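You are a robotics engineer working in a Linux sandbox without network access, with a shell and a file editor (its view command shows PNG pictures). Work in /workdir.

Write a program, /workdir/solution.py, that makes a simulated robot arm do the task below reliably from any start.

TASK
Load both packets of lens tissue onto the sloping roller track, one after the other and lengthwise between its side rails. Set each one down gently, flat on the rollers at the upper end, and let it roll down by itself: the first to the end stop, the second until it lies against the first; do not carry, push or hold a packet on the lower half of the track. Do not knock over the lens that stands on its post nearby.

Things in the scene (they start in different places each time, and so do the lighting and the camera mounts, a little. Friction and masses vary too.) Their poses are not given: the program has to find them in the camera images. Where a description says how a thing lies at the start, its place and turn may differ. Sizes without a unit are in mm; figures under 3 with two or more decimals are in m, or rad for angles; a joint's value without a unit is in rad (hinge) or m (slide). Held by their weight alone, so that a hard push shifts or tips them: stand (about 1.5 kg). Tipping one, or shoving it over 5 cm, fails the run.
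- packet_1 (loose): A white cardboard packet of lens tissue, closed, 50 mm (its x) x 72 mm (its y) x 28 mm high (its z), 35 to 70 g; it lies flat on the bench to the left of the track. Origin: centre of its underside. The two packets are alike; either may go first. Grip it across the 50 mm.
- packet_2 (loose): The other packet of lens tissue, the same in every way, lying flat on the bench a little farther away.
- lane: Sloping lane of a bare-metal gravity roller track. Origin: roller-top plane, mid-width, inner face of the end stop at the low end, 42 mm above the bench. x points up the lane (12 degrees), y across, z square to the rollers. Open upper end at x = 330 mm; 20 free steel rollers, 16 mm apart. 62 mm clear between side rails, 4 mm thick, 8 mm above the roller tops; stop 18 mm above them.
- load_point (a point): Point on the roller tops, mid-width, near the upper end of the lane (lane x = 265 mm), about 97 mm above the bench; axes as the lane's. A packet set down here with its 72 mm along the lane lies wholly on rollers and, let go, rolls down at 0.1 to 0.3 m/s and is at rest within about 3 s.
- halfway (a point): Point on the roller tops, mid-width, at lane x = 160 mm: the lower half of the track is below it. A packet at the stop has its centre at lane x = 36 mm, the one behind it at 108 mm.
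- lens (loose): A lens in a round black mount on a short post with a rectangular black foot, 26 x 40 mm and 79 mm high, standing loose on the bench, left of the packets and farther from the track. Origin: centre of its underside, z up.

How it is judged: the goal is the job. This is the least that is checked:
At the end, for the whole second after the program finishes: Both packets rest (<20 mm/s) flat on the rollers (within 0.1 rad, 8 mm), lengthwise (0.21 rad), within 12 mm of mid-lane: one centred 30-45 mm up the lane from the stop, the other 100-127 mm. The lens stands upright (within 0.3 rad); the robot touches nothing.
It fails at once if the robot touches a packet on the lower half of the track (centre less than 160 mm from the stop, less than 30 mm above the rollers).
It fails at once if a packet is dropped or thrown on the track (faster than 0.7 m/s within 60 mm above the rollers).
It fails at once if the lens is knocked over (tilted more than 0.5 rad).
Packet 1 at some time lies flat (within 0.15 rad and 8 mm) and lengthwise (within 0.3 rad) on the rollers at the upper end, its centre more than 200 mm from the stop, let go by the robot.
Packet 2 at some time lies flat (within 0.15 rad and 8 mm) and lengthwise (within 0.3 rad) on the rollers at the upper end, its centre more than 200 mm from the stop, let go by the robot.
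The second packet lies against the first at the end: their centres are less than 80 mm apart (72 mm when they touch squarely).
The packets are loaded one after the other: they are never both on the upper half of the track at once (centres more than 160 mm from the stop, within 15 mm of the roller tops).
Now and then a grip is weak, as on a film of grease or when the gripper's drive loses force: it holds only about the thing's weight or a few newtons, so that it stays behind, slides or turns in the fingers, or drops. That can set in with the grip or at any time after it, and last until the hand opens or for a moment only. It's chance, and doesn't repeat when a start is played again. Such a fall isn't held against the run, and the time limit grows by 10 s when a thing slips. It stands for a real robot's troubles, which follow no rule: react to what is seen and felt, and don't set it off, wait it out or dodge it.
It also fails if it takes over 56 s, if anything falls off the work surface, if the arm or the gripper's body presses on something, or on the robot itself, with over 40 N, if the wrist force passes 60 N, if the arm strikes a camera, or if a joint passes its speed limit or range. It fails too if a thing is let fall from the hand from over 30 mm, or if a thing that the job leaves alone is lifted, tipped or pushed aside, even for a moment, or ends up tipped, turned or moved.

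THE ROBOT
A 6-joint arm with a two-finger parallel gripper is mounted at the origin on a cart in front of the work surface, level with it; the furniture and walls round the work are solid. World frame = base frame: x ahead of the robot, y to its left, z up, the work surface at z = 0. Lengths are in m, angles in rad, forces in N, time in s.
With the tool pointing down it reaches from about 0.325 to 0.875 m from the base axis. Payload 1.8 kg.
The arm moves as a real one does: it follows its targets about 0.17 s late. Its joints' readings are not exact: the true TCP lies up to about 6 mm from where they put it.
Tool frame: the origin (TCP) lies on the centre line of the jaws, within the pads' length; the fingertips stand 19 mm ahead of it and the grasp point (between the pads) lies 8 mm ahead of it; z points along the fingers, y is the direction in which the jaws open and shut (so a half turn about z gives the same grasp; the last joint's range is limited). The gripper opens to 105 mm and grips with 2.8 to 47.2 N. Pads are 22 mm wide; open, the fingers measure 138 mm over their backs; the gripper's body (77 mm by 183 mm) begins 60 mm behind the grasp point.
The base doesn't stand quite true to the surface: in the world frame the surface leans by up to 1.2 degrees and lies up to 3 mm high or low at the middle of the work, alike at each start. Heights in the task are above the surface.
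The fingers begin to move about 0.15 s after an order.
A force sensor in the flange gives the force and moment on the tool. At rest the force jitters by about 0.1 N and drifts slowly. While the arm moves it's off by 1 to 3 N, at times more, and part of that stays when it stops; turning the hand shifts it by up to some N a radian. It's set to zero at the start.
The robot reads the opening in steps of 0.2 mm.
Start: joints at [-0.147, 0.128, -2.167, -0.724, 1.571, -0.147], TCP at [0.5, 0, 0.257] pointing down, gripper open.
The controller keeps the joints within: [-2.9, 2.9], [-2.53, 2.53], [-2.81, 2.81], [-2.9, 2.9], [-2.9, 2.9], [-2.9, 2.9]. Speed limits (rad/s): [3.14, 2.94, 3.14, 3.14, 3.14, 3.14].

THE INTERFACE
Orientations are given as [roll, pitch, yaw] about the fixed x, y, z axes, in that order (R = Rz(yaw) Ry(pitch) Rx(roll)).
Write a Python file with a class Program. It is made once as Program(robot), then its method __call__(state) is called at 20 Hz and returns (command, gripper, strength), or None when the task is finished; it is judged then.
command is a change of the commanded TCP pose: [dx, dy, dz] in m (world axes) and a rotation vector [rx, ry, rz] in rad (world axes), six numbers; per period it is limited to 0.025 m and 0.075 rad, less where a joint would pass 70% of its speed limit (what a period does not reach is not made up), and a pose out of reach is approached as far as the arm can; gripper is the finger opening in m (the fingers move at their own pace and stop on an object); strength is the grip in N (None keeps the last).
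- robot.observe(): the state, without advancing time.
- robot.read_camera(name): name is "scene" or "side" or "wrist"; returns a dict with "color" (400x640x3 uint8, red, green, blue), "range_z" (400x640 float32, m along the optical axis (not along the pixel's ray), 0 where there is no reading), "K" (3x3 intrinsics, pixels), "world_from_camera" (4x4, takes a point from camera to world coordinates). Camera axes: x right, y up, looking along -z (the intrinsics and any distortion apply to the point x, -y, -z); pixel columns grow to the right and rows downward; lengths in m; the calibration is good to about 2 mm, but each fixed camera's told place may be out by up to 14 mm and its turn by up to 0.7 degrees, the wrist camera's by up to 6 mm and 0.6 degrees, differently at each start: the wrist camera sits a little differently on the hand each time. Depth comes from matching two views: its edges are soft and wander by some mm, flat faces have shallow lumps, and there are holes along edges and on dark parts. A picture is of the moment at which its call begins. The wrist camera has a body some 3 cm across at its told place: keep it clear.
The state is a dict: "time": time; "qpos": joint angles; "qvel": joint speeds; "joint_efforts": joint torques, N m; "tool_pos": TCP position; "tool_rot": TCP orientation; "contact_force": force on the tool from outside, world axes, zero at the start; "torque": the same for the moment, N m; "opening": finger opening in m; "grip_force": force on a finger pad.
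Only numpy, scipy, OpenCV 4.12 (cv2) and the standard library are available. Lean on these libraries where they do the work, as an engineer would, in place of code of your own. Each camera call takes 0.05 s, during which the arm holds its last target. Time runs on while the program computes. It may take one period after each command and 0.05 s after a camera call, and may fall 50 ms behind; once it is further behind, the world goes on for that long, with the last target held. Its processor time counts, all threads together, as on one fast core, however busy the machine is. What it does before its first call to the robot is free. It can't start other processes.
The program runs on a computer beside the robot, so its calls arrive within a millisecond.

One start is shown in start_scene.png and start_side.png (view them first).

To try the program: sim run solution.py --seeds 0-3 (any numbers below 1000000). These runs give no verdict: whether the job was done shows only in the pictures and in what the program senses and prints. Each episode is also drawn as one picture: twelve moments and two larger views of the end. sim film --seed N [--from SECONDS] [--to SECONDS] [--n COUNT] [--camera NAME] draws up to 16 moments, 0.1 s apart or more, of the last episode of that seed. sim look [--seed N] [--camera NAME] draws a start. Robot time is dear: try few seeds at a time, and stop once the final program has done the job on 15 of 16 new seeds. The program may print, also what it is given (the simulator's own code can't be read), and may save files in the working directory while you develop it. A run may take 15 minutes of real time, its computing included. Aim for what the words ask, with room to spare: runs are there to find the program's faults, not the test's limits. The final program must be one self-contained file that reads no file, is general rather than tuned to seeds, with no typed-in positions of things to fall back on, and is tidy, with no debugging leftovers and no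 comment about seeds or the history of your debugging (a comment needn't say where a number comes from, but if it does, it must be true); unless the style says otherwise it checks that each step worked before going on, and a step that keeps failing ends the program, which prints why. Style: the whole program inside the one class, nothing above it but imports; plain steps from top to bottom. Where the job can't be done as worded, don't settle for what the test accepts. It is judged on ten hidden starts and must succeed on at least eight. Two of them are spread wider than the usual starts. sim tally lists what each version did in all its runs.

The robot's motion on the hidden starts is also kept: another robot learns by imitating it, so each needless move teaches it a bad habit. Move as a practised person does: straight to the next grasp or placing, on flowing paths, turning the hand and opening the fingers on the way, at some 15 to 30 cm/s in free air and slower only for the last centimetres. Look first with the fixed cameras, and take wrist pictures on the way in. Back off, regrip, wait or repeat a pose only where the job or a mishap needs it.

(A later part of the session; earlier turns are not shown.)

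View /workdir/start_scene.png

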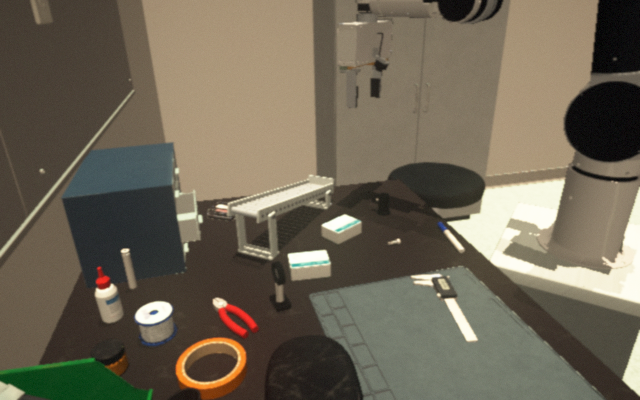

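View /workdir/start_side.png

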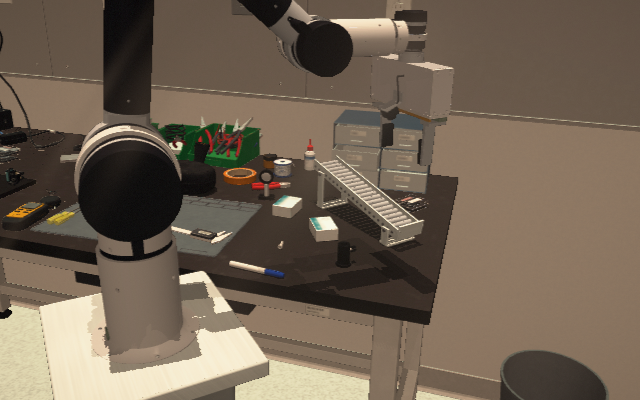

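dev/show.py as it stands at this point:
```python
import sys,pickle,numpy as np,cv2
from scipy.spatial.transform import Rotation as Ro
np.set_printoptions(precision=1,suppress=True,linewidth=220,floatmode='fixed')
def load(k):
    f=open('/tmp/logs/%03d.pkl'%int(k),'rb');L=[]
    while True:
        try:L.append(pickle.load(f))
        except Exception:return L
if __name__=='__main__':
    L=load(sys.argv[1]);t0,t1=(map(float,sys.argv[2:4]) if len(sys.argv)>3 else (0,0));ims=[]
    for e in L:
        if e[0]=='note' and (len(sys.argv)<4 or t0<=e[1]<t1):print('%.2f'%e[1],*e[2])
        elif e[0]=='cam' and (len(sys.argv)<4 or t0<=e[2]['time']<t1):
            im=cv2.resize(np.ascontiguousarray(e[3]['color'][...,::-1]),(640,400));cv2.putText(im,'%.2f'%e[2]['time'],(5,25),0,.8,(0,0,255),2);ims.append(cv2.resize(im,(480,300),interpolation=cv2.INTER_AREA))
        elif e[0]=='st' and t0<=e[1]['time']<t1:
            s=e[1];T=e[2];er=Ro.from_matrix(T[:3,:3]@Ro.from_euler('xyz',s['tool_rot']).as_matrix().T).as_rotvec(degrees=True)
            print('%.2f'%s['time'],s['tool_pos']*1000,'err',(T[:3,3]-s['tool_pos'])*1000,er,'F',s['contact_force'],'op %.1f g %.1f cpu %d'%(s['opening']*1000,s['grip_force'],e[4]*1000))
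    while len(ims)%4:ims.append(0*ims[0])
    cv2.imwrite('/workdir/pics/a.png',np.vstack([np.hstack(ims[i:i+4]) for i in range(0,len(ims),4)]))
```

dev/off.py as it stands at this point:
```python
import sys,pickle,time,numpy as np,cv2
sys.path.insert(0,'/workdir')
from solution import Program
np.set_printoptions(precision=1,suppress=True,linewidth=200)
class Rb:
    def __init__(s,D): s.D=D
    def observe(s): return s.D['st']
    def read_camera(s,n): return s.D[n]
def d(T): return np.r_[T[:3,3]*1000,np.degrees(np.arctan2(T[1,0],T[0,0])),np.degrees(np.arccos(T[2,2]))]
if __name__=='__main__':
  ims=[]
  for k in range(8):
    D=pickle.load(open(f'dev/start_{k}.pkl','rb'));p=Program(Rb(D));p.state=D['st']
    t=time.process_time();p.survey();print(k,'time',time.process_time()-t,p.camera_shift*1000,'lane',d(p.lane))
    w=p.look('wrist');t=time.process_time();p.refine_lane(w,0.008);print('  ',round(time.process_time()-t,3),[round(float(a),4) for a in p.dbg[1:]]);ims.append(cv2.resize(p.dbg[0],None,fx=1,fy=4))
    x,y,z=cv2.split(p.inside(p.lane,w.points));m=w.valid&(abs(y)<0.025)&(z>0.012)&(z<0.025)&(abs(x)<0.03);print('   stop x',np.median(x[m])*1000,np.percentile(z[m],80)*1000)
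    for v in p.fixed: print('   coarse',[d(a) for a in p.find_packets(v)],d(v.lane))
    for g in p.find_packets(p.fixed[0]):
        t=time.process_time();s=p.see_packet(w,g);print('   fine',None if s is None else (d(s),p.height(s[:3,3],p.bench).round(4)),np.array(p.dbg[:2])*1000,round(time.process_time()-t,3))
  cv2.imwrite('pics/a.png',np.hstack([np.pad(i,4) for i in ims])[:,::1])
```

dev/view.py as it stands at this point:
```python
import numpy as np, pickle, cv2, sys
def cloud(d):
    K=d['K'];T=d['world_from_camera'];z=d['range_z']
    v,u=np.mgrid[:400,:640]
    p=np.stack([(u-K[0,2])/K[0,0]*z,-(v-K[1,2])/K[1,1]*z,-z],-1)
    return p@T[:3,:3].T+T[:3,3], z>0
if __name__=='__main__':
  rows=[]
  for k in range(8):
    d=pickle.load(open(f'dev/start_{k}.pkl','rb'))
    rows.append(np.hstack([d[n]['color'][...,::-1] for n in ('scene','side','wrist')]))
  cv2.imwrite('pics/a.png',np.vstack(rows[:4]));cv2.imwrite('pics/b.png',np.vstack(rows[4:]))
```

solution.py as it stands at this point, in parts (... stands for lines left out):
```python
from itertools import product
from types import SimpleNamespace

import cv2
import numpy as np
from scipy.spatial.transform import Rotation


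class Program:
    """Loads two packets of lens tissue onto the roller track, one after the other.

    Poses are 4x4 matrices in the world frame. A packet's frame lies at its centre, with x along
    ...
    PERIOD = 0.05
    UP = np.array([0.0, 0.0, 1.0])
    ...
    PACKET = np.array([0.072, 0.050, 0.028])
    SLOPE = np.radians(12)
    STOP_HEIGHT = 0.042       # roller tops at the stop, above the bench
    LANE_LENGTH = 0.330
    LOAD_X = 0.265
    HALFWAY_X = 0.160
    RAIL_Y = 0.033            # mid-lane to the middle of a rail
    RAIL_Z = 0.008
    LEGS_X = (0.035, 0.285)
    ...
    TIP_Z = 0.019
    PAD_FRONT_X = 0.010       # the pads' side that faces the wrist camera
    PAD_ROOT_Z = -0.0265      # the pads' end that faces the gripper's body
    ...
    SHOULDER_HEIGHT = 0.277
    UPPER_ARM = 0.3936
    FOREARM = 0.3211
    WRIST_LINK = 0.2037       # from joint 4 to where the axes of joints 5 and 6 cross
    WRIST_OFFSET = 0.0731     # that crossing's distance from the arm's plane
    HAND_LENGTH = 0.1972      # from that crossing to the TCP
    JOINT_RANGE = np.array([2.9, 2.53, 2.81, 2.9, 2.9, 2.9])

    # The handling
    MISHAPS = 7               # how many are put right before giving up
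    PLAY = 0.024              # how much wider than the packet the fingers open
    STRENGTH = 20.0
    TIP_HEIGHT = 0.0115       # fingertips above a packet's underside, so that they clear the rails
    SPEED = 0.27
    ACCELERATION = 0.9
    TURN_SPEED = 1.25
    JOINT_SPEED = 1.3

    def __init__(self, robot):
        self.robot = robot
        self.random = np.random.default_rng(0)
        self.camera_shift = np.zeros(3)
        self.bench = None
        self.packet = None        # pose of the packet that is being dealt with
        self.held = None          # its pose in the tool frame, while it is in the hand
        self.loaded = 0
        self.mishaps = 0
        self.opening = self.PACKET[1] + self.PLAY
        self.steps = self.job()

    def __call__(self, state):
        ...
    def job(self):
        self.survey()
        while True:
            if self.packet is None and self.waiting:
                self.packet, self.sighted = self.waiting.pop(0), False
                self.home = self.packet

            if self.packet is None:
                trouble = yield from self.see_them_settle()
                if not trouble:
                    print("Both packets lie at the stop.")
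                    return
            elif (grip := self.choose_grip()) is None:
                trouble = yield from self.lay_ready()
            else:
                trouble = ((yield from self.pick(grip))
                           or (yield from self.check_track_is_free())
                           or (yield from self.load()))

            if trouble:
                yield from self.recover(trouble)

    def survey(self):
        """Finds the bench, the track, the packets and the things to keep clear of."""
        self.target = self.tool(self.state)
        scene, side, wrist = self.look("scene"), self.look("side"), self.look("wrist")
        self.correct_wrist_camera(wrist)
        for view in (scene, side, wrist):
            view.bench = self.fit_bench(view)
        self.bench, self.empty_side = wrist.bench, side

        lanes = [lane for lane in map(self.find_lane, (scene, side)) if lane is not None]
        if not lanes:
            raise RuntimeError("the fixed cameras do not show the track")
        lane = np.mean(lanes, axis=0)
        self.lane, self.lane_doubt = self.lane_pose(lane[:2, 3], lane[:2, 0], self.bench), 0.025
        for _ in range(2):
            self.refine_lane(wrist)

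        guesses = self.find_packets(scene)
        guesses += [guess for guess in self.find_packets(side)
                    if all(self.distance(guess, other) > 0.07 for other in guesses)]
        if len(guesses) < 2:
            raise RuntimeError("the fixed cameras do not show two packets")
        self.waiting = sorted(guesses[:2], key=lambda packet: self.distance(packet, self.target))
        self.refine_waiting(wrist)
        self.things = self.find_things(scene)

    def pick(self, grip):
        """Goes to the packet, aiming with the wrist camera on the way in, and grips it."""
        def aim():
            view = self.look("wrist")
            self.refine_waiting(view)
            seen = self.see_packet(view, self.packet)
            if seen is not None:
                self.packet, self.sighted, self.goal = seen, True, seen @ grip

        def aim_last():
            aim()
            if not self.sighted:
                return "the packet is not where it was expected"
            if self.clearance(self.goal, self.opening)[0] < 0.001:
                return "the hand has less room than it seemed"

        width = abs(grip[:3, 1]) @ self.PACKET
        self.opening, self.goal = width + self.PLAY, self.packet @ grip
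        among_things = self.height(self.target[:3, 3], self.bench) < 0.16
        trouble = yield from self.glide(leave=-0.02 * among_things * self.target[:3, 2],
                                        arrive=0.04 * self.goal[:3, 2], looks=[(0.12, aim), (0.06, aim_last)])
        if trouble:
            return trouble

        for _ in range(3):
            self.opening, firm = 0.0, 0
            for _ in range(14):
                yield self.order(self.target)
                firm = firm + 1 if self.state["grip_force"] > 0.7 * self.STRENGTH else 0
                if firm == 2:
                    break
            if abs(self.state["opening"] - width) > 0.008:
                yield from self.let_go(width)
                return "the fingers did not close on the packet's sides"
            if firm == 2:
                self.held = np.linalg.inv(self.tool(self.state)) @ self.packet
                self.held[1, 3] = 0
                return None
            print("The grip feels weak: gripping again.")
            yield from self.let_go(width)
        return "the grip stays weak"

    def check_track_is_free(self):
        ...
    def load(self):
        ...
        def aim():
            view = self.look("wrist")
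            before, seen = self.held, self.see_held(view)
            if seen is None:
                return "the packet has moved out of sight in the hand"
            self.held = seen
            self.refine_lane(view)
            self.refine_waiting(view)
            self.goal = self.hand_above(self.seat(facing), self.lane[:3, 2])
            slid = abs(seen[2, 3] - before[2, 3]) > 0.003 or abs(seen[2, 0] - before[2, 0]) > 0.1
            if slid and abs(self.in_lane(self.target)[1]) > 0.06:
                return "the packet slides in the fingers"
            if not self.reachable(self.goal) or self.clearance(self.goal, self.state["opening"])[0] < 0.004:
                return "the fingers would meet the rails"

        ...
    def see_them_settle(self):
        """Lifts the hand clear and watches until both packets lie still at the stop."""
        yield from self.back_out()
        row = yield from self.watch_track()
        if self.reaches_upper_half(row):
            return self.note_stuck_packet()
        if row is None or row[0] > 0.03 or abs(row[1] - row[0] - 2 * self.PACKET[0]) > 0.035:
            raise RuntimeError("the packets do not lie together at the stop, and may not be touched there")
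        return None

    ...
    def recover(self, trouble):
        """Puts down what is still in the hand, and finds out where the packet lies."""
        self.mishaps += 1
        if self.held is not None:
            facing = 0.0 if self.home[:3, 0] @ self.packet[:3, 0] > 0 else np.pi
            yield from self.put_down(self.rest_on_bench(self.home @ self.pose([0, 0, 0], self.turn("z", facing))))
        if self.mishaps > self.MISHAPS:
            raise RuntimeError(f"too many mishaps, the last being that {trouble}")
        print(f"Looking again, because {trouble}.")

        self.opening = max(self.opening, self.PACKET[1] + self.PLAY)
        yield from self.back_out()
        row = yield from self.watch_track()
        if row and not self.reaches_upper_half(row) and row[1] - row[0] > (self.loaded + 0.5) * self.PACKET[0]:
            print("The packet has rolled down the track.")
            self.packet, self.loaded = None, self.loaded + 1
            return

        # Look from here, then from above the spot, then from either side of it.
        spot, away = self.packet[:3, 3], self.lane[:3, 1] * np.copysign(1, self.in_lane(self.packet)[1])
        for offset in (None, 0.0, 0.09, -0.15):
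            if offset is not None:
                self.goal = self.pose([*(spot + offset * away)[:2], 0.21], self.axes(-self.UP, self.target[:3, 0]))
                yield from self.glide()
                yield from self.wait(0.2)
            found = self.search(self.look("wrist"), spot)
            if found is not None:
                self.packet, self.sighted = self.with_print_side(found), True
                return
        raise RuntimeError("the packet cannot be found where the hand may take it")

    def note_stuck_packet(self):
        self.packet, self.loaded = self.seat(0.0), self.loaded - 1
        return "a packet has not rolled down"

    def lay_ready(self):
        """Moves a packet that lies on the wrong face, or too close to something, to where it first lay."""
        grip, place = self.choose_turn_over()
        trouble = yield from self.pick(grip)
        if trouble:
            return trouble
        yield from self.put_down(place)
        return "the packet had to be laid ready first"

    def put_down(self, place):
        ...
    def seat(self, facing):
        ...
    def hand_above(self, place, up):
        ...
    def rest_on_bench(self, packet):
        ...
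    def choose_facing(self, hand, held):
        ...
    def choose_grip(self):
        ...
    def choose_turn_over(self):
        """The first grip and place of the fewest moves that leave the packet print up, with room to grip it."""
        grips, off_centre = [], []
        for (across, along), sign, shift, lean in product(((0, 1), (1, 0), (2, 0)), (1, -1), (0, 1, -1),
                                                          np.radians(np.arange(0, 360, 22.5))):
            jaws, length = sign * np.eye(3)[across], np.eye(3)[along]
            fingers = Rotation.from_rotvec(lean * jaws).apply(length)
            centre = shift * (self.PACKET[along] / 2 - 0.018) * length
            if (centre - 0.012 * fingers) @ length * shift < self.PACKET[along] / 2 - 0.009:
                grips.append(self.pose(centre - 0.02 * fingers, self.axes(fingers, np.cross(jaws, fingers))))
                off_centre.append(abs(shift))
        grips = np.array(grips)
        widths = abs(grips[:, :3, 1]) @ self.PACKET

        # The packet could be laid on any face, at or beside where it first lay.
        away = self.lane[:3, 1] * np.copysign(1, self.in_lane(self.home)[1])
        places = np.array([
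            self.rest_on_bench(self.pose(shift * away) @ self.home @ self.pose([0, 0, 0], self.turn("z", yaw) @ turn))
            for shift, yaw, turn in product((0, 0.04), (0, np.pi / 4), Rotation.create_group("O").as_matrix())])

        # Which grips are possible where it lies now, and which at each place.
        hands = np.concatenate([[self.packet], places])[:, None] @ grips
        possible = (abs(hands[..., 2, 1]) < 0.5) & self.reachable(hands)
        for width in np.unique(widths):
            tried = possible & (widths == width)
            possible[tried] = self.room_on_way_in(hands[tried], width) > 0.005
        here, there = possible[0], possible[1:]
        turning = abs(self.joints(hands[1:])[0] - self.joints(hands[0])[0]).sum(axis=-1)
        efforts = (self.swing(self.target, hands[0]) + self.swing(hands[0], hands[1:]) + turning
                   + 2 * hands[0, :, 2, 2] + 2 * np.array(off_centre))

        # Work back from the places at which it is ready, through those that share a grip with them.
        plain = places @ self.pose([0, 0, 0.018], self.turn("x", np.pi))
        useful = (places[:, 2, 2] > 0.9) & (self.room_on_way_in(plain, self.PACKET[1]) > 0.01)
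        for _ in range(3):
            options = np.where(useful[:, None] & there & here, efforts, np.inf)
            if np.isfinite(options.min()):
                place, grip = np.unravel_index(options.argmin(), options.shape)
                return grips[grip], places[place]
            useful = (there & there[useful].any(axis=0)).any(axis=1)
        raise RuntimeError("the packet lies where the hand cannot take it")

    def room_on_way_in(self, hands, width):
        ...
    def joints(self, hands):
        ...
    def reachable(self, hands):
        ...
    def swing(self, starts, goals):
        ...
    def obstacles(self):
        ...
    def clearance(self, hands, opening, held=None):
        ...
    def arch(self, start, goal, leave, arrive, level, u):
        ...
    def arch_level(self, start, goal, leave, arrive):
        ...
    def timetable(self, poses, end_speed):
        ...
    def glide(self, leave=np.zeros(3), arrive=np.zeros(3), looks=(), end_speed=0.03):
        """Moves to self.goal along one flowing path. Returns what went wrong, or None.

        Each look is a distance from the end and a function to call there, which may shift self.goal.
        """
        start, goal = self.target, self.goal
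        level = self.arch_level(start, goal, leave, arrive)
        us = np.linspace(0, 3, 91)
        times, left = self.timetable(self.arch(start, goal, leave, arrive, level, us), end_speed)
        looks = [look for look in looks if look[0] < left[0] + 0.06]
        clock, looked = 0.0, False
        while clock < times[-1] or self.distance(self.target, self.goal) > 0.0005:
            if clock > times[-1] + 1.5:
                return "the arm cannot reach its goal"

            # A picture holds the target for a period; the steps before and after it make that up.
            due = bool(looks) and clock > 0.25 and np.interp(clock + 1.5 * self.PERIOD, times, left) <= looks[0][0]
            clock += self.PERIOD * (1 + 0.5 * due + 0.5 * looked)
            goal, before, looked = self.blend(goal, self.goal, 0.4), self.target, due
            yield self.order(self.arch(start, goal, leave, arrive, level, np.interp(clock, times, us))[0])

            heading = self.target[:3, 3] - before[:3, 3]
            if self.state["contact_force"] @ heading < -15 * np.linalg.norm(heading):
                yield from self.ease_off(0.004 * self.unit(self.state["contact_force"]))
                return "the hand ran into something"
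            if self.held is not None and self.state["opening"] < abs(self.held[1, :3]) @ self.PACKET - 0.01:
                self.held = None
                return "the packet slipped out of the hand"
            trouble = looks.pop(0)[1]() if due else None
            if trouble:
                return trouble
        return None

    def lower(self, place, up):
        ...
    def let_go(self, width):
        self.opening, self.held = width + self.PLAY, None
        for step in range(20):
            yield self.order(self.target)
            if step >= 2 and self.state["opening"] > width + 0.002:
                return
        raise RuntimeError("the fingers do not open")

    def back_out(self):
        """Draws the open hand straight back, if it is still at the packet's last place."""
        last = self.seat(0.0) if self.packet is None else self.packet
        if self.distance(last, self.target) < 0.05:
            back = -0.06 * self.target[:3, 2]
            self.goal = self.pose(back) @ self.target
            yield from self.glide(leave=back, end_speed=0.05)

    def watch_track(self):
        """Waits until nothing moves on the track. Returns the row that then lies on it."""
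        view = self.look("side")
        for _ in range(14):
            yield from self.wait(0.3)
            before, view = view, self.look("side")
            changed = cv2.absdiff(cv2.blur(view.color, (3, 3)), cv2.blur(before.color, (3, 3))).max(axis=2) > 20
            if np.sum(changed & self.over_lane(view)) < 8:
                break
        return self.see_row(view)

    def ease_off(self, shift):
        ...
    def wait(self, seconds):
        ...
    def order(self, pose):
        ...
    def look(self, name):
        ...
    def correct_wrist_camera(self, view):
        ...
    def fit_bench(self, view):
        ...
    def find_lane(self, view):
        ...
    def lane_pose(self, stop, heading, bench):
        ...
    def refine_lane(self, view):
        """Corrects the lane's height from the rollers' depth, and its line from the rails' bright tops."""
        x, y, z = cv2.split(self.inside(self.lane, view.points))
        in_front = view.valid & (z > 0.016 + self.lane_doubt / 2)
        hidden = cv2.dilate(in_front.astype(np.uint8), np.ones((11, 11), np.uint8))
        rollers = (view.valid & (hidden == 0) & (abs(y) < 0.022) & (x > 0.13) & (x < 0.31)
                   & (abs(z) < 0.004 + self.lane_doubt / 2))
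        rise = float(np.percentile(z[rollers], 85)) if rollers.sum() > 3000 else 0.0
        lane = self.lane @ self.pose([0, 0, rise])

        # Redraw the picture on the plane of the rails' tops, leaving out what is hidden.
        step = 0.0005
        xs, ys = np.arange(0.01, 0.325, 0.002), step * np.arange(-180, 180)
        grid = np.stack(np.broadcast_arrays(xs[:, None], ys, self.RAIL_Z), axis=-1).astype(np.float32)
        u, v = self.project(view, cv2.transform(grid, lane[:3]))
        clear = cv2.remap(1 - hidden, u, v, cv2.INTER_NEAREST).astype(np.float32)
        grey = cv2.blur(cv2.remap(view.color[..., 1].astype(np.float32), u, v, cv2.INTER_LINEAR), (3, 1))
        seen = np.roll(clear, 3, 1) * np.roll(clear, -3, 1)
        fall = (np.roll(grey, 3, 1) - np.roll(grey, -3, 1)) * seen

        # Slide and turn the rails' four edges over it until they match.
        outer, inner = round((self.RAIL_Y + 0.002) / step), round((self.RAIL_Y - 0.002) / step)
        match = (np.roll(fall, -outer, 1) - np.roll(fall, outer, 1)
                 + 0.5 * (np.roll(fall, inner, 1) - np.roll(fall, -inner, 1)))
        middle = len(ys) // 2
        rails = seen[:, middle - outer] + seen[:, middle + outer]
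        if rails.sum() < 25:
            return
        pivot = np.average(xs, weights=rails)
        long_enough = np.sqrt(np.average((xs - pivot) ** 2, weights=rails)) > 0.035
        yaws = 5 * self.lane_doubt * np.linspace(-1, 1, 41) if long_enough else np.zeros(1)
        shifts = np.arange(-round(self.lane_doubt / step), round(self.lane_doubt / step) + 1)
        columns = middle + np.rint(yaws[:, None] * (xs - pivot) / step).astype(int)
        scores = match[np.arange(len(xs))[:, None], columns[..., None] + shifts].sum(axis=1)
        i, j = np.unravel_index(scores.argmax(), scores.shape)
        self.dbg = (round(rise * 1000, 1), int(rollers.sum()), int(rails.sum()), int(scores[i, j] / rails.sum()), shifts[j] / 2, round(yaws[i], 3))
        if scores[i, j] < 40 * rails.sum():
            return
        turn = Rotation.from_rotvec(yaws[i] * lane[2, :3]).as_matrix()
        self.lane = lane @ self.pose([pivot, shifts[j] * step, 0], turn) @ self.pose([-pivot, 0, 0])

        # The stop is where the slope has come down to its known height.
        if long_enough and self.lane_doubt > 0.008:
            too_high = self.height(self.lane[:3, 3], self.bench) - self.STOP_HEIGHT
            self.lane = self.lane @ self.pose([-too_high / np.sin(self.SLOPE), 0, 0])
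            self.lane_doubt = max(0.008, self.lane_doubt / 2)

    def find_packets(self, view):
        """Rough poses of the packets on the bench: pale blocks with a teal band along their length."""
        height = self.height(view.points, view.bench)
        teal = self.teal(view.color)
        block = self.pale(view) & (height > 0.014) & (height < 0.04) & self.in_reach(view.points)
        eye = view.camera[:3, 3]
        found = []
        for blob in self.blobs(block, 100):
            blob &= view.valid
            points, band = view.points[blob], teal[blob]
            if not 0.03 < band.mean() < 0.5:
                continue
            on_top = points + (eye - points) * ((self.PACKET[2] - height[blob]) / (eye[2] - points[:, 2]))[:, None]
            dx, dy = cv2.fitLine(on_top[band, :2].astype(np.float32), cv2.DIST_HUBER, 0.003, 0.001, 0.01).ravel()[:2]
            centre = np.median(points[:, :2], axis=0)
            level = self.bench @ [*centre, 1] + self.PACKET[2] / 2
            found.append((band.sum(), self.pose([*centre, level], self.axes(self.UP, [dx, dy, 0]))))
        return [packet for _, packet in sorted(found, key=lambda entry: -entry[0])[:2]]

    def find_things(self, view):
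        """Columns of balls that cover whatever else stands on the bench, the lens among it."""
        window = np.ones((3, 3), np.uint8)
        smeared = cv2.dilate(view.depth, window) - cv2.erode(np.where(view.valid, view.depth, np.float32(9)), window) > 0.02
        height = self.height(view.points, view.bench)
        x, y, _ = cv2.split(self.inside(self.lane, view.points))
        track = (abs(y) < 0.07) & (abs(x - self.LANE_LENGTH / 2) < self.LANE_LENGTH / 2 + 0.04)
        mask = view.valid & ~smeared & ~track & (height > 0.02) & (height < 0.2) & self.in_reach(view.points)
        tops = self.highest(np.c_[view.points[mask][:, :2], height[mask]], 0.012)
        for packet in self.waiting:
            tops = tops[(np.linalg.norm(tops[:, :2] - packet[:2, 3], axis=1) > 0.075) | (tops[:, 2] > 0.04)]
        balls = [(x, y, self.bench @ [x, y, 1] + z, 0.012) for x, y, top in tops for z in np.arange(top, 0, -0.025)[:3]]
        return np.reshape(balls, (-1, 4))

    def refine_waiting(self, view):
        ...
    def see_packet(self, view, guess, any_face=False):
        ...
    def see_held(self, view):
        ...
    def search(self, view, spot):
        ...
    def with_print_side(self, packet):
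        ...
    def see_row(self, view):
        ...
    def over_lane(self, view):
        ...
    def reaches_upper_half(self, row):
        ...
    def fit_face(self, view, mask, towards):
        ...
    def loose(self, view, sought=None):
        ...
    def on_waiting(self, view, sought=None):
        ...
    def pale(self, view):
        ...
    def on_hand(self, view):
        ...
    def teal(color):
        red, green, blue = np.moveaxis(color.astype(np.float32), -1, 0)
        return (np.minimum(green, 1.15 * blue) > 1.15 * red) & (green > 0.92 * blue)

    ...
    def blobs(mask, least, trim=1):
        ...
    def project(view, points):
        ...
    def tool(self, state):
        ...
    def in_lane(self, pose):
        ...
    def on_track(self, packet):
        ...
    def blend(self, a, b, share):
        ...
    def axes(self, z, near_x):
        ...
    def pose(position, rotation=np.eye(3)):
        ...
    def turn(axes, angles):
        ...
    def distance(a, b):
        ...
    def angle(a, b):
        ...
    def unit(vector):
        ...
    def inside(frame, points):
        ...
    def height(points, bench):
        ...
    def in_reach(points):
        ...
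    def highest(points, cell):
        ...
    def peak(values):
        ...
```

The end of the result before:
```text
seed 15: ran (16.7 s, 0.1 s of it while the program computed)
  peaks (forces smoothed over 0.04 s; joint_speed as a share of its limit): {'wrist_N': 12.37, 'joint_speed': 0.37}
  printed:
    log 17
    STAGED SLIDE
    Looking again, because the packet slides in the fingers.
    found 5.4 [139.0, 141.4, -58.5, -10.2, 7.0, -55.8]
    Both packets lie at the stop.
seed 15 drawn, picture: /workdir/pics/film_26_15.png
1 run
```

```bash
cd /workdir; python3 dev/show.py 17 2.3 9.5 | cut -c1-140 | grep -v lane| awk 'NR%2==0 || /packet|held/'; sim film --seed 15 --from 8 --to 16 --n 8 --camera side
```

View /workdir/pics/film_26_15.png

```text
2.35 [415.6 154.1  31.0] err [-0.6  0.2  8.3] [-0.0  0.2 -0.0] F [-1.6  0.0  1.4] op 49.8 g 19.9 cpu 0
2.45 [415.8 154.1  31.5] err [-0.7  0.1 26.0] [-0.0  0.2 -0.0] F [-0.7  0.4  0.2] op 49.8 g 19.9 cpu 0
2.55 [415.9 154.1  37.3] err [ 4.8  2.7 51.8] [ 0.6 -0.4  1.0] F [-1.9  0.1 -1.8] op 49.8 g 19.9 cpu 0
2.60 held [0.6, 0.0, 18.1, -179.9, -0.1, 0.0]
2.60 packet [417.3, 300.5, 13.4, 0.2, -0.2, 71.6]
2.70 [419.7 155.6  66.5] err [ 1.0  1.3 27.1] [ 0.4 -0.2  0.7] F [-1.4  1.1 -0.4] op 49.8 g 19.9 cpu 1
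2.80 [423.5 156.9  87.5] err [-4.9  0.2  8.5] [-0.1  0.8  0.2] F [-1.5  0.8  0.5] op 49.8 g 19.9 cpu 0
2.90 [422.9 157.0  94.7] err [-10.0   0.9  -6.6] [-0.4  0.7 -0.3] F [-1.2  0.4 -0.5] op 49.8 g 19.9 cpu 0
3.00 [422.4 157.8  96.2] err [-17.3   1.1 -24.3] [-0.7  0.7 -1.0] F [-0.3 -0.1  0.8] op 49.8 g 19.9 cpu 0
3.10 [418.1 159.5  91.9] err [-17.4  -0.0 -34.2] [-0.8  0.9 -0.7] F [-0.4  0.0  1.4] op 49.8 g 19.9 cpu 0
3.20 [411.8 160.4  78.4] err [-11.3  -0.9 -30.1] [-0.6  0.8 -0.4] F [-1.3  0.6  0.6] op 49.8 g 19.9 cpu 0
3.30 [405.9 160.6  62.1] err [ -5.4  -1.2 -19.9] [-0.3  0.3 -0.2] F [-1.0  0.3 -0.8] op 49.8 g 19.9 cpu 0
3.40 [403.3 160.5  50.6] err [ -2.8  -1.1 -12.1] [-0.2 -0.0 -0.1] F [-1.2  0.4 -0.1] op 49.8 g 19.9 cpu 0
3.50 [402.2 160.3  43.8] err [-1.7 -0.8 -7.8] [-0.2 -0.0 -0.1] F [-1.0  0.1 -0.7] op 49.8 g 19.9 cpu 0
3.60 [402.0 160.0  40.3] err [-1.5 -0.6 -5.3] [-0.1  0.1 -0.0] F [-1.9  0.7 -0.2] op 49.8 g 19.9 cpu 0
3.70 [401.7 159.8  37.9] err [-1.2 -0.4 -4.8] [-0.1  0.1 -0.0] F [-1.8  0.3  0.0] op 49.8 g 19.9 cpu 0
3.80 [401.5 159.7  36.5] err [-1.0 -0.3 -4.8] [-0.1  0.2 -0.0] F [-1.2  0.4  0.0] op 49.8 g 19.9 cpu 0
3.90 [401.2 159.6  34.9] err [-0.7 -0.1 -4.2] [-0.1  0.2 -0.0] F [-1.2  0.5  0.0] op 49.8 g 19.9 cpu 0
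4.00 [400.5 159.4  33.0] err [-0.1  0.0 -2.9] [-0.0  0.1 -0.0] F [-1.2  0.1 -0.3] op 49.8 g 19.9 cpu 0
4.10 [400.1 159.3  31.6] err [ 0.4  0.2 -2.1] [-0.0  0.0 -0.0] F [-1.2  0.6 -0.3] op 49.8 g 19.9 cpu 0
4.20 [400.0 159.3  30.9] err [ 0.5  0.2 -0.9] [-0.0  0.0 -0.0] F [-2.0 -0.0  3.5] op 49.8 g 19.9 cpu 0
4.30 [400.2 159.3  30.9] err [ 0.2  0.1 -0.8] [-0.0  0.1 -0.0] F [-3.2 -0.3  8.0] op 49.8 g 19.9 cpu 0
4.40 [400.2 159.3  30.9] err [ 0.3  0.1 -0.9] [-0.0  0.1 -0.0] F [-2.7  0.1  7.5] op 49.8 g 19.9 cpu 0
4.50 [400.2 159.3  30.9] err [0.3 0.2 3.8] [-0.0  0.1 -0.0] F [-0.8  0.2  0.3] op 61.7 g 0.0 cpu 0
4.60 [400.2 159.3  30.9] err [ 0.2  0.2 17.2] [-0.0  0.1 -0.0] F [-1.2  0.0  0.6] op 72.2 g 0.0 cpu 0
4.70 [399.4 159.2  32.9] err [ 0.9  0.3 33.7] [ 0.1 -0.3 -0.0] F [-0.9  0.2 -0.8] op 73.8 g 0.0 cpu 0
4.80 [401.6 159.6  45.1] err [-1.3 -0.1 34.0] [ 0.0 -0.2 -0.0] F [ 0.0  0.8 -0.8] op 74.0 g 0.0 cpu 0
4.90 [403.6 160.0  63.1] err [-3.3 -0.5 24.0] [-0.1  0.2 -0.0] F [-0.6 -0.3  0.6] op 74.0 g 0.0 cpu 0
5.00 [405.1 160.4  78.5] err [-4.8 -0.9 11.6] [-0.2  0.7 -0.0] F [-0.6  0.4  1.0] op 74.0 g 0.0 cpu 0
5.15 [405.2 160.4  90.4] err [-4.9 -0.9 -0.3] [-0.2  0.8 -0.0] F [-1.2  0.3  0.8] op 74.0 g 0.0 cpu 0
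5.25 [403.2 160.0  91.0] err [-3.0 -0.4 -0.9] [-0.1  0.5 -0.0] F [-0.8 -0.0  0.0] op 74.0 g 0.0 cpu 0
5.35 [401.6 159.6  89.9] err [-1.3 -0.1  0.2] [-0.0  0.1 -0.0] F [-0.4  0.1  0.3] op 74.0 g 0.0 cpu 0
5.40 packet [400.6, 159.6, 12.6, 0.3, -0.0, 24.7]
5.40 GRIP [0.0, 0.0, 16.5, 180.0, 0.0, 0.0]
5.70 [400.9 159.4  90.8] err [-0.7  0.1  3.8] [-0.0  0.1  0.0] F [-1.1  0.5  0.2] op 74.0 g 0.0 cpu 0
5.80 [400.5 159.2  91.0] err [-0.3  0.3 15.4] [0.0 0.0 0.0] F [-0.9  0.3 -0.2] op 74.0 g 0.0 cpu 0
5.90 [399.0 158.9  94.4] err [ 1.2  0.6 17.5] [ 0.1 -0.3  0.1] F [-0.7  0.3 -1.0] op 74.0 g 0.0 cpu 0
6.00 packet [417.3, 300.6, 12.9, 0.3, -0.1, 72.2]
6.00 packet [400.8, 159.7, 12.5, 0.3, -0.1, 25.3]
6.00 [398.6 158.8 103.7] err [ 1.9  0.6 -6.0] [ 0.3 -0.1  0.4] F [-1.9  1.1 -0.2] op 74.0 g 0.0 cpu 20
6.15 packet [417.5, 300.4, 12.9, 0.2, -0.2, 71.2]
6.15 packet [400.7, 160.1, 12.5, 0.2, -0.0, 25.4]
6.15 [399.8 159.1 110.1] err [  1.0   0.5 -44.1] [0.3 0.5 0.8] F [-1.2  0.5  1.3] op 74.0 g 0.0 cpu 25
6.30 [401.6 159.8  93.7] err [ -0.8  -0.0 -43.5] [0.1 0.6 0.4] F [-1.4 -0.0  1.6] op 74.0 g 0.0 cpu 0
6.40 [400.5 159.7  73.5] err [  0.2   0.2 -33.4] [0.1 0.2 0.3] F [-0.2 -0.7  0.2] op 74.0 g 0.0 cpu 0
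6.50 [396.8 158.9  53.5] err [  3.9   1.1 -19.8] [ 0.3 -0.6  0.2] F [-1.3 -0.0 -1.0] op 74.0 g 0.0 cpu 0
6.60 [396.0 158.7  41.4] err [  4.7   1.3 -11.8] [ 0.3 -0.8  0.1] F [-1.1  0.3  0.1] op 74.0 g 0.0 cpu 0
6.70 [396.5 158.8  34.8] err [ 4.2  1.2 -5.8] [ 0.3 -0.7  0.1] F [-0.9  0.0  0.5] op 74.0 g 0.0 cpu 0
6.80 [398.3 159.4  31.7] err [ 2.4  0.6 -2.7] [ 0.2 -0.3  0.0] F [-1.3  0.6 -0.1] op 74.0 g 0.0 cpu 0
6.90 [399.6 159.9  30.7] err [ 1.1  0.2 -1.6] [ 0.1 -0.1 -0.0] F [-1.1  0.1  0.8] op 69.9 g 0.0 cpu 0
7.00 [400.5 160.2  30.8] err [ 0.2 -0.1 -1.7] [ 0.0  0.1 -0.0] F [-1.4  0.2  0.9] op 53.3 g 0.0 cpu 1
7.10 [401.0 160.3  30.8] err [-0.2 -0.3 -0.6] [ 0.0  0.1 -0.0] F [-1.3  0.2  1.3] op 49.8 g 20.0 cpu 2
7.20 [401.2 160.3  30.8] err [-0.5 -0.3  8.4] [-0.0  0.2 -0.1] F [-1.7 -0.4  3.4] op 49.8 g 20.0 cpu 1
7.30 [401.2 160.5  31.2] err [-0.4 -0.4 25.2] [-0.0  0.2 -0.0] F [-1.1  0.0  0.1] op 49.8 g 20.0 cpu 0
7.40 [401.4 160.5  36.9] err [ 8.8  3.0 45.6] [ 0.9 -0.5  1.4] F [-1.2 -0.0 -1.5] op 49.8 g 20.0 cpu 0
7.45 held [-0.2, 0.0, 18.0, -179.9, -0.1, 0.0]
7.45 packet [417.4, 300.7, 13.2, 0.1, -0.2, 71.9]
7.55 [404.9 162.7  62.7] err [25.1  8.3 46.1] [ 2.3 -1.1  3.7] F [-2.5  0.1  0.8] op 49.8 g 20.0 cpu 0
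7.65 [413.1 167.3  83.0] err [35.4 10.8 44.0] [ 3.0 -1.3  4.8] F [-2.7 -0.9 -0.3] op 49.8 g 20.0 cpu 0
7.75 [428.7 174.2 104.3] err [44.8 13.8 43.0] [ 3.7 -1.4  6.0] F [-1.7  0.3  0.4] op 49.8 g 20.0 cpu 0
7.80 held [-0.1, 0.0, 18.0, -179.9, -0.1, 0.0]
7.80 packet [416.9, 300.5, 13.0, 0.2, -0.1, 71.5]
7.90 [457.4 185.4 133.2] err [42.7 13.6 31.2] [ 3.4 -1.1  5.7] F [-0.8 -1.1  1.3] op 49.8 g 20.0 cpu 0
8.00 [475.7 193.1 147.7] err [46.8 15.9 27.1] [ 3.5 -1.1  5.8] F [-2.7  0.8  0.5] op 49.8 g 20.0 cpu 0
8.10 [497.0 202.1 161.1] err [48.1 18.0 16.8] [ 3.1 -1.0  5.0] F [-2.9  0.9 -0.1] op 49.8 g 20.0 cpu 0
8.15 held [-0.2, 0.0, 18.0, -179.9, -0.1, 0.0]
8.15 packet [416.5, 299.8, 13.3, -0.0, -0.0, 71.7]
8.25 [530.7 216.1 180.1] err [ 26.9  10.6 -10.6] [0.9 0.5 2.2] F [-1.4  0.2  1.2] op 49.8 g 20.0 cpu 0
8.35 [545.9 221.6 180.8] err [ 13.8   8.0 -23.1] [0.2 0.7 1.1] F [-2.8  0.7  1.1] op 49.8 g 20.0 cpu 0
8.45 [555.6 224.5 173.0] err [  4.7   7.1 -24.8] [-0.0  0.5  0.7] F [-1.5 -0.4  1.9] op 49.8 g 20.0 cpu 0
8.50 held [-0.3, 0.0, 18.0, -179.9, -0.1, 0.0]
8.50 packet [416.4, 299.4, 13.5, 0.1, -0.0, 72.5]
8.60 [559.3 227.7 155.4] err [ -0.5   5.5 -12.6] [-0.0 -0.1  0.4] F [-2.2  0.6 -0.0] op 49.8 g 20.0 cpu 0
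8.70 [559.7 230.0 148.4] err [-1.4  3.9 -8.1] [-0.0 -0.1  0.2] F [-2.4 -0.0 -0.1] op 49.8 g 20.0 cpu 0
8.80 [560.1 232.2 145.2] err [-2.0  2.0 -6.3] [-0.1  0.1 -0.0] F [-1.6 -0.4  0.4] op 49.8 g 20.0 cpu 0
8.90 [560.3 233.7 143.4] err [-2.2  1.0 -6.5] [-0.1  0.3 -0.1] F [-2.2  0.1  0.7] op 49.8 g 20.0 cpu 0
9.00 [560.6 234.5 142.0] err [-2.3  0.6 -6.9] [-0.1  0.4 -0.1] F [-1.9 -0.2  0.9] op 49.8 g 20.0 cpu 0
9.10 [560.6 235.0 140.2] err [-2.4  0.4 -6.5] [-0.1  0.4 -0.0] F [-1.8  0.2  1.0] op 49.8 g 20.0 cpu 0
9.20 [560.6 235.4 138.1] err [-2.3  0.2 -5.1] [-0.1  0.4 -0.0] F [-2.0 -0.1  0.6] op 49.8 g 20.0 cpu 0
9.30 [560.8 235.7 136.8] err [-2.6 -0.3 -3.2] [-0.2  0.4 -0.0] F [-3.4 -2.3  7.6] op 49.8 g 20.0 cpu 0
9.35 held [-0.3, 0.0, 18.0, -179.9, -0.4, 0.0]
9.35 packet [417.6, 300.2, 13.7, 0.2, 0.2, 71.6]
9.45 [561.3 235.8 136.8] err [-3.0 -0.4 -3.2] [-0.2  0.5  0.0] F [-4.5 -2.5  9.4] op 49.8 g 20.0 cpu 0
picture: /workdir/pics/part_3_15.png
```

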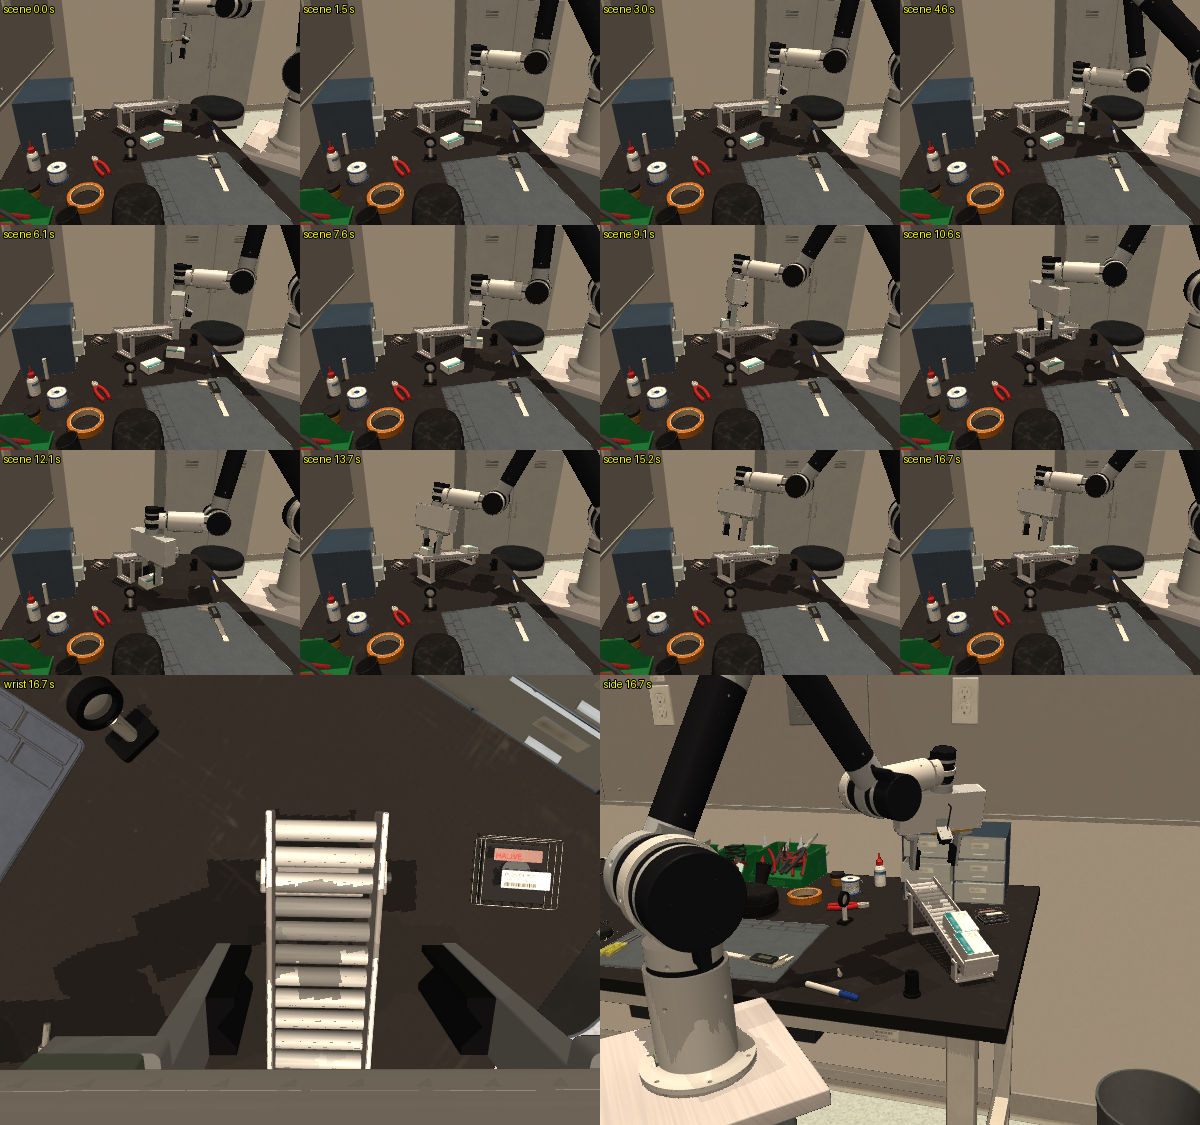

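```bash
cd /workdir; python3 - <<'E'
s=open('solution.py').read()
a=s.index('    def back_out'); b=s.index('    def watch_track')
s=s[:a]+'''    def back_out(self):
        """Draws the open hand straight back, if it has just let go or is close to something."""
        if self.just_let_go or self.clearance(self.target, self.opening)[0] < 0.048:
            back = -0.06 * self.target[:3, 2]
            self.goal = self.pose(back) @ self.target
            yield from self.glide(leave=back, end_speed=0.05)

'''+s[b:]
s=s.replace('''        among_things = self.height(self.target[:3, 3], self.bench) < 0.16
        trouble = yield from self.glide(leave=-0.02 * among_things * self.target[:3, 2],
''','''        trouble = yield from self.glide(leave=-0.02 * self.just_let_go * self.target[:3, 2],
''')
s=s.replace("        self.opening, self.held = width + self.PLAY, None\n","        self.opening, self.held, self.just_let_go = width + self.PLAY, None, True\n")
s=s.replace("        start, goal = self.target, self.goal\n","        start, goal, self.just_let_go = self.target, self.goal, False\n")
s=s.replace("        self.loaded = 0\n","        self.just_let_go = False\n        self.loaded = 0\n")
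s=s.replace('''self.waiting.pop(0), False
                self.home = self.packet
''','''self.waiting.pop(0), False
''')
s=s.replace('''        self.refine_waiting(wrist)
        self.things''','''        self.refine_waiting(wrist)
        self.free_spot = self.rest_on_bench(self.waiting[0])
        self.things''')
s=s.replace('''            facing = 0.0 if self.home[:3, 0] @ self.packet[:3, 0] > 0 else np.pi
            yield from self.put_down(self.rest_on_bench(self.home @ self.pose([0, 0, 0], self.turn("z", facing))))
''','''            spot = self.free_spot if self.on_track(self.taken_from) else self.taken_from
            level = self.axes(self.UP, spot[:3, 0] * np.copysign(1, spot[:3, 0] @ self.packet[:3, 0]))
            yield from self.put_down(self.rest_on_bench(self.pose(spot[:3, 3], level)))
''')
s=s.replace('''                self.held[1, 3] = 0
''','''                self.held[1, 3], self.taken_from = 0, self.packet
''')
s=s.replace("self.home","self.free_spot").replace("at or beside where it first lay","at or beside the spot that the first packet has left free")
s=s.replace("Moves a packet that lies on the wrong face, or too close to something, to where it first lay.","Moves a packet that lies on the wrong face, or too close to something, to a free place.")
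s=s.replace('''            self.refine_waiting(view)
            seen = self.see_packet(view, self.packet)
''','''            self.refine_waiting(view)
            if self.lane_doubt > self.LEAST_DOUBT:
                self.refine_lane(view)
            seen = self.see_packet(view, self.packet)
''')
s=s.replace("self.lane_doubt > 0.008","self.lane_doubt > self.LEAST_DOUBT").replace("max(0.008, self.lane_doubt / 2)","max(self.LEAST_DOUBT, self.lane_doubt / 2)")
s=s.replace("    SPEED = 0.27\n","    LEAST_DOUBT = 0.008       # how far either way the rails are sought, once the wrist camera has seen them\n    SPEED = 0.27\n")
a=s.index('        row = yield from self.watch_track()\n        if row and not'); b=s.index('            found = self.search(')
s=s[:a]+'''
        # Look from here, then from above the spot, then from either side of it.
        spot, away = self.packet[:3, 3], self.lane[:3, 1] * np.copysign(1, self.in_lane(self.packet)[1])
        for offset in (None, 0.0, 0.09, -0.15):
            if offset is not None:
                self.goal = self.pose([*(spot + offset * away)[:2], 0.21], self.axes(-self.UP, self.target[:3, 0]))
                yield from self.glide()
            row = yield from self.watch_track()
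            if row and not self.reaches_upper_half(row) and row[1] - row[0] > (self.loaded + 0.5) * self.PACKET[0]:
                print("The packet has rolled down the track.")
                self.packet, self.loaded = None, self.loaded + 1
                return
'''+s[b:]
a=s.index('    def find_packets'); b=s.index('    def find_things')
s=s[:a]+'''    def find_packets(self, view):
        """Rough poses of up to two packets on the bench: pale blocks with a teal band along their length."""
        height = self.height(view.points, view.bench)
        block = self.pale(view) & (height > 0.014) & (height < 0.04) & self.in_reach(view.points)
        points, teal, eye = view.points[block], self.teal(view.color[block]), view.camera[:3, 3]
        on_top = points + (eye - points) * ((self.PACKET[2] - height[block]) / (eye[2] - points[:, 2]))[:, None]
        band, white = on_top[teal, :2], points[~teal, :2]
        found = []
        while len(found) < 2 and len(band) >= 12:
            centre = band[KDTree(band).query_ball_point(band, 0.04, return_length=True).argmax()]
            mine = np.linalg.norm(band - centre, axis=1) < 0.055
            if mine.sum() >= 12 and np.sum(np.linalg.norm(white - centre, axis=1) < 0.05) > 1.5 * mine.sum():
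                dx, dy = cv2.fitLine(band[mine].astype(np.float32), cv2.DIST_HUBER, 0.003, 0.001, 0.01).ravel()[:2]
                for _ in range(3):
                    centre = white[np.linalg.norm(white - centre, axis=1) < 0.05].mean(axis=0)
                found.append(self.rest_on_bench(self.pose([*centre, 0], self.axes(self.UP, [dx, dy, 0]))))
            band = band[~mine & (np.linalg.norm(band - centre, axis=1) > 0.055)]
        return found

'''+s[b:]
s=s.replace("from scipy.spatial.transform","from scipy.spatial import KDTree\nfrom scipy.spatial.transform")
s=s.replace("& (green > 0.92 * blue)","& (green > 0.92 * blue) & (blue > 0.65 * green)")
open('solution.py','w').write(s)
E
cat > dev/off5.py <<'E'
from off import *
from show import load
import glob
from scipy.spatial.transform import Rotation as Ro
Ds=[pickle.load(open(f'dev/start_{k}.pkl','rb')) for k in range(8)]
for k in [6,7,8,9,10,11,15,16,17]+list(range(18,len(glob.glob('/tmp/logs/*')))):
    C=[e for e in load(k) if e[0]=='cam'];D={e[1]:e[3] for e in C[:3]};D['st']=C[0][2];Ds.append(D)
for D in Ds:
    p=Program(Rb(D));p.state=D['st'];t=time.process_time();p.survey();o='%.2f lane %s %.3f '%(time.process_time()-t,d(p.lane)[[0,1,3]],p.lane_doubt)
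    for n in ('scene','side'):
        v=p.look(n);v.bench=p.fit_bench(v);G=p.find_packets(v);o+=n+str(len(G))
        for w in p.waiting:
            g=min(G,key=lambda g:p.distance(g,w));o+=' (%3.0f %3.0f°)'%(p.distance(g,w)*1000,(d(g)[3]-d(w)[3]+90)%180-90)
        o+=' '
    print(o)
E
python3 dev/off5.py 2>&1 | grep -v -i warn
```

```text
0.11 lane [505.4  41.2  79.3] 0.008 scene2 (  7   1°) (  7  -1°) side2 ( 15   0°) ( 18  -3°) 
0.11 lane [520.0  63.6  80.7] 0.008 scene2 ( 20   1°) ( 22  -4°) side2 (  4   4°) (  4  -5°) 
0.11 lane [574.8  26.9  92.2] 0.008 scene2 (  0   0°) ( 15  -0°) side2 ( 26  -3°) ( 15  -5°) 
0.12 lane [610.0  86.9 101.0] 0.008 scene2 ( 10   1°) ( 12   0°) side2 ( 22   0°) ( 23  -0°) 
0.11 lane [520.2 -10.3  81.1] 0.008 scene2 (  0   0°) (  6   0°) side2 ( 23   2°) ( 13  -8°) 
0.11 lane [529.7  78.0  85.0] 0.008 scene2 (  9  -0°) ( 10  -0°) side2 ( 21   0°) ( 17   1°) 
0.12 lane [539.0  68.6  87.6] 0.008 scene2 ( 19  -4°) (  0   0°) side2 (  6  -4°) ( 31  -5°) 
0.12 lane [551.6  45.5  84.5] 0.008 scene2 ( 16  -1°) ( 10  -1°) side2 ( 16  -3°) ( 12  -7°) 
0.11 lane [551.6  45.4  84.5] 0.008 scene2 ( 16  -1°) ( 10   0°) side2 ( 17  -3°) ( 13  -9°) 
0.12 lane [618.1  47.7  98.6] 0.008 scene2 ( 13  -0°) ( 12   0°) side2 ( 23  -2°) ( 24  -4°) 
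0.12 lane [528.1  -9.4  82.4] 0.008 scene2 (  0   0°) ( 17  -3°) side2 ( 23  -2°) (  9  -1°) 
0.12 lane [490.2 -34.7  82.1] 0.008 scene2 (  0   0°) ( 12   1°) side2 ( 10   2°) ( 16   2°) 
0.12 lane [526.8   6.4  81.9] 0.008 scene2 (  7   1°) (  4  -0°) side2 ( 20  -4°) ( 19  -2°) 
0.12 lane [506.7 -59.6  79.6] 0.008 scene2 (  0   0°) ( 10   0°) side2 ( 21  -2°) ( 16   1°) 
0.13 lane [570.4  -1.3  98.8] 0.008 scene2 (  0   0°) ( 13   1°) side2 ( 22  -1°) ( 16   6°) 
0.12 lane [474.5  47.1  80.7] 0.008 scene2 ( 15  -1°) ( 13  -2°) side2 ( 19   2°) ( 21  -1°) 
0.12 lane [510.9 -11.0  79.8] 0.008 scene2 (  0   0°) (  8  -1°) side2 ( 17   4°) ( 15   0°)
```

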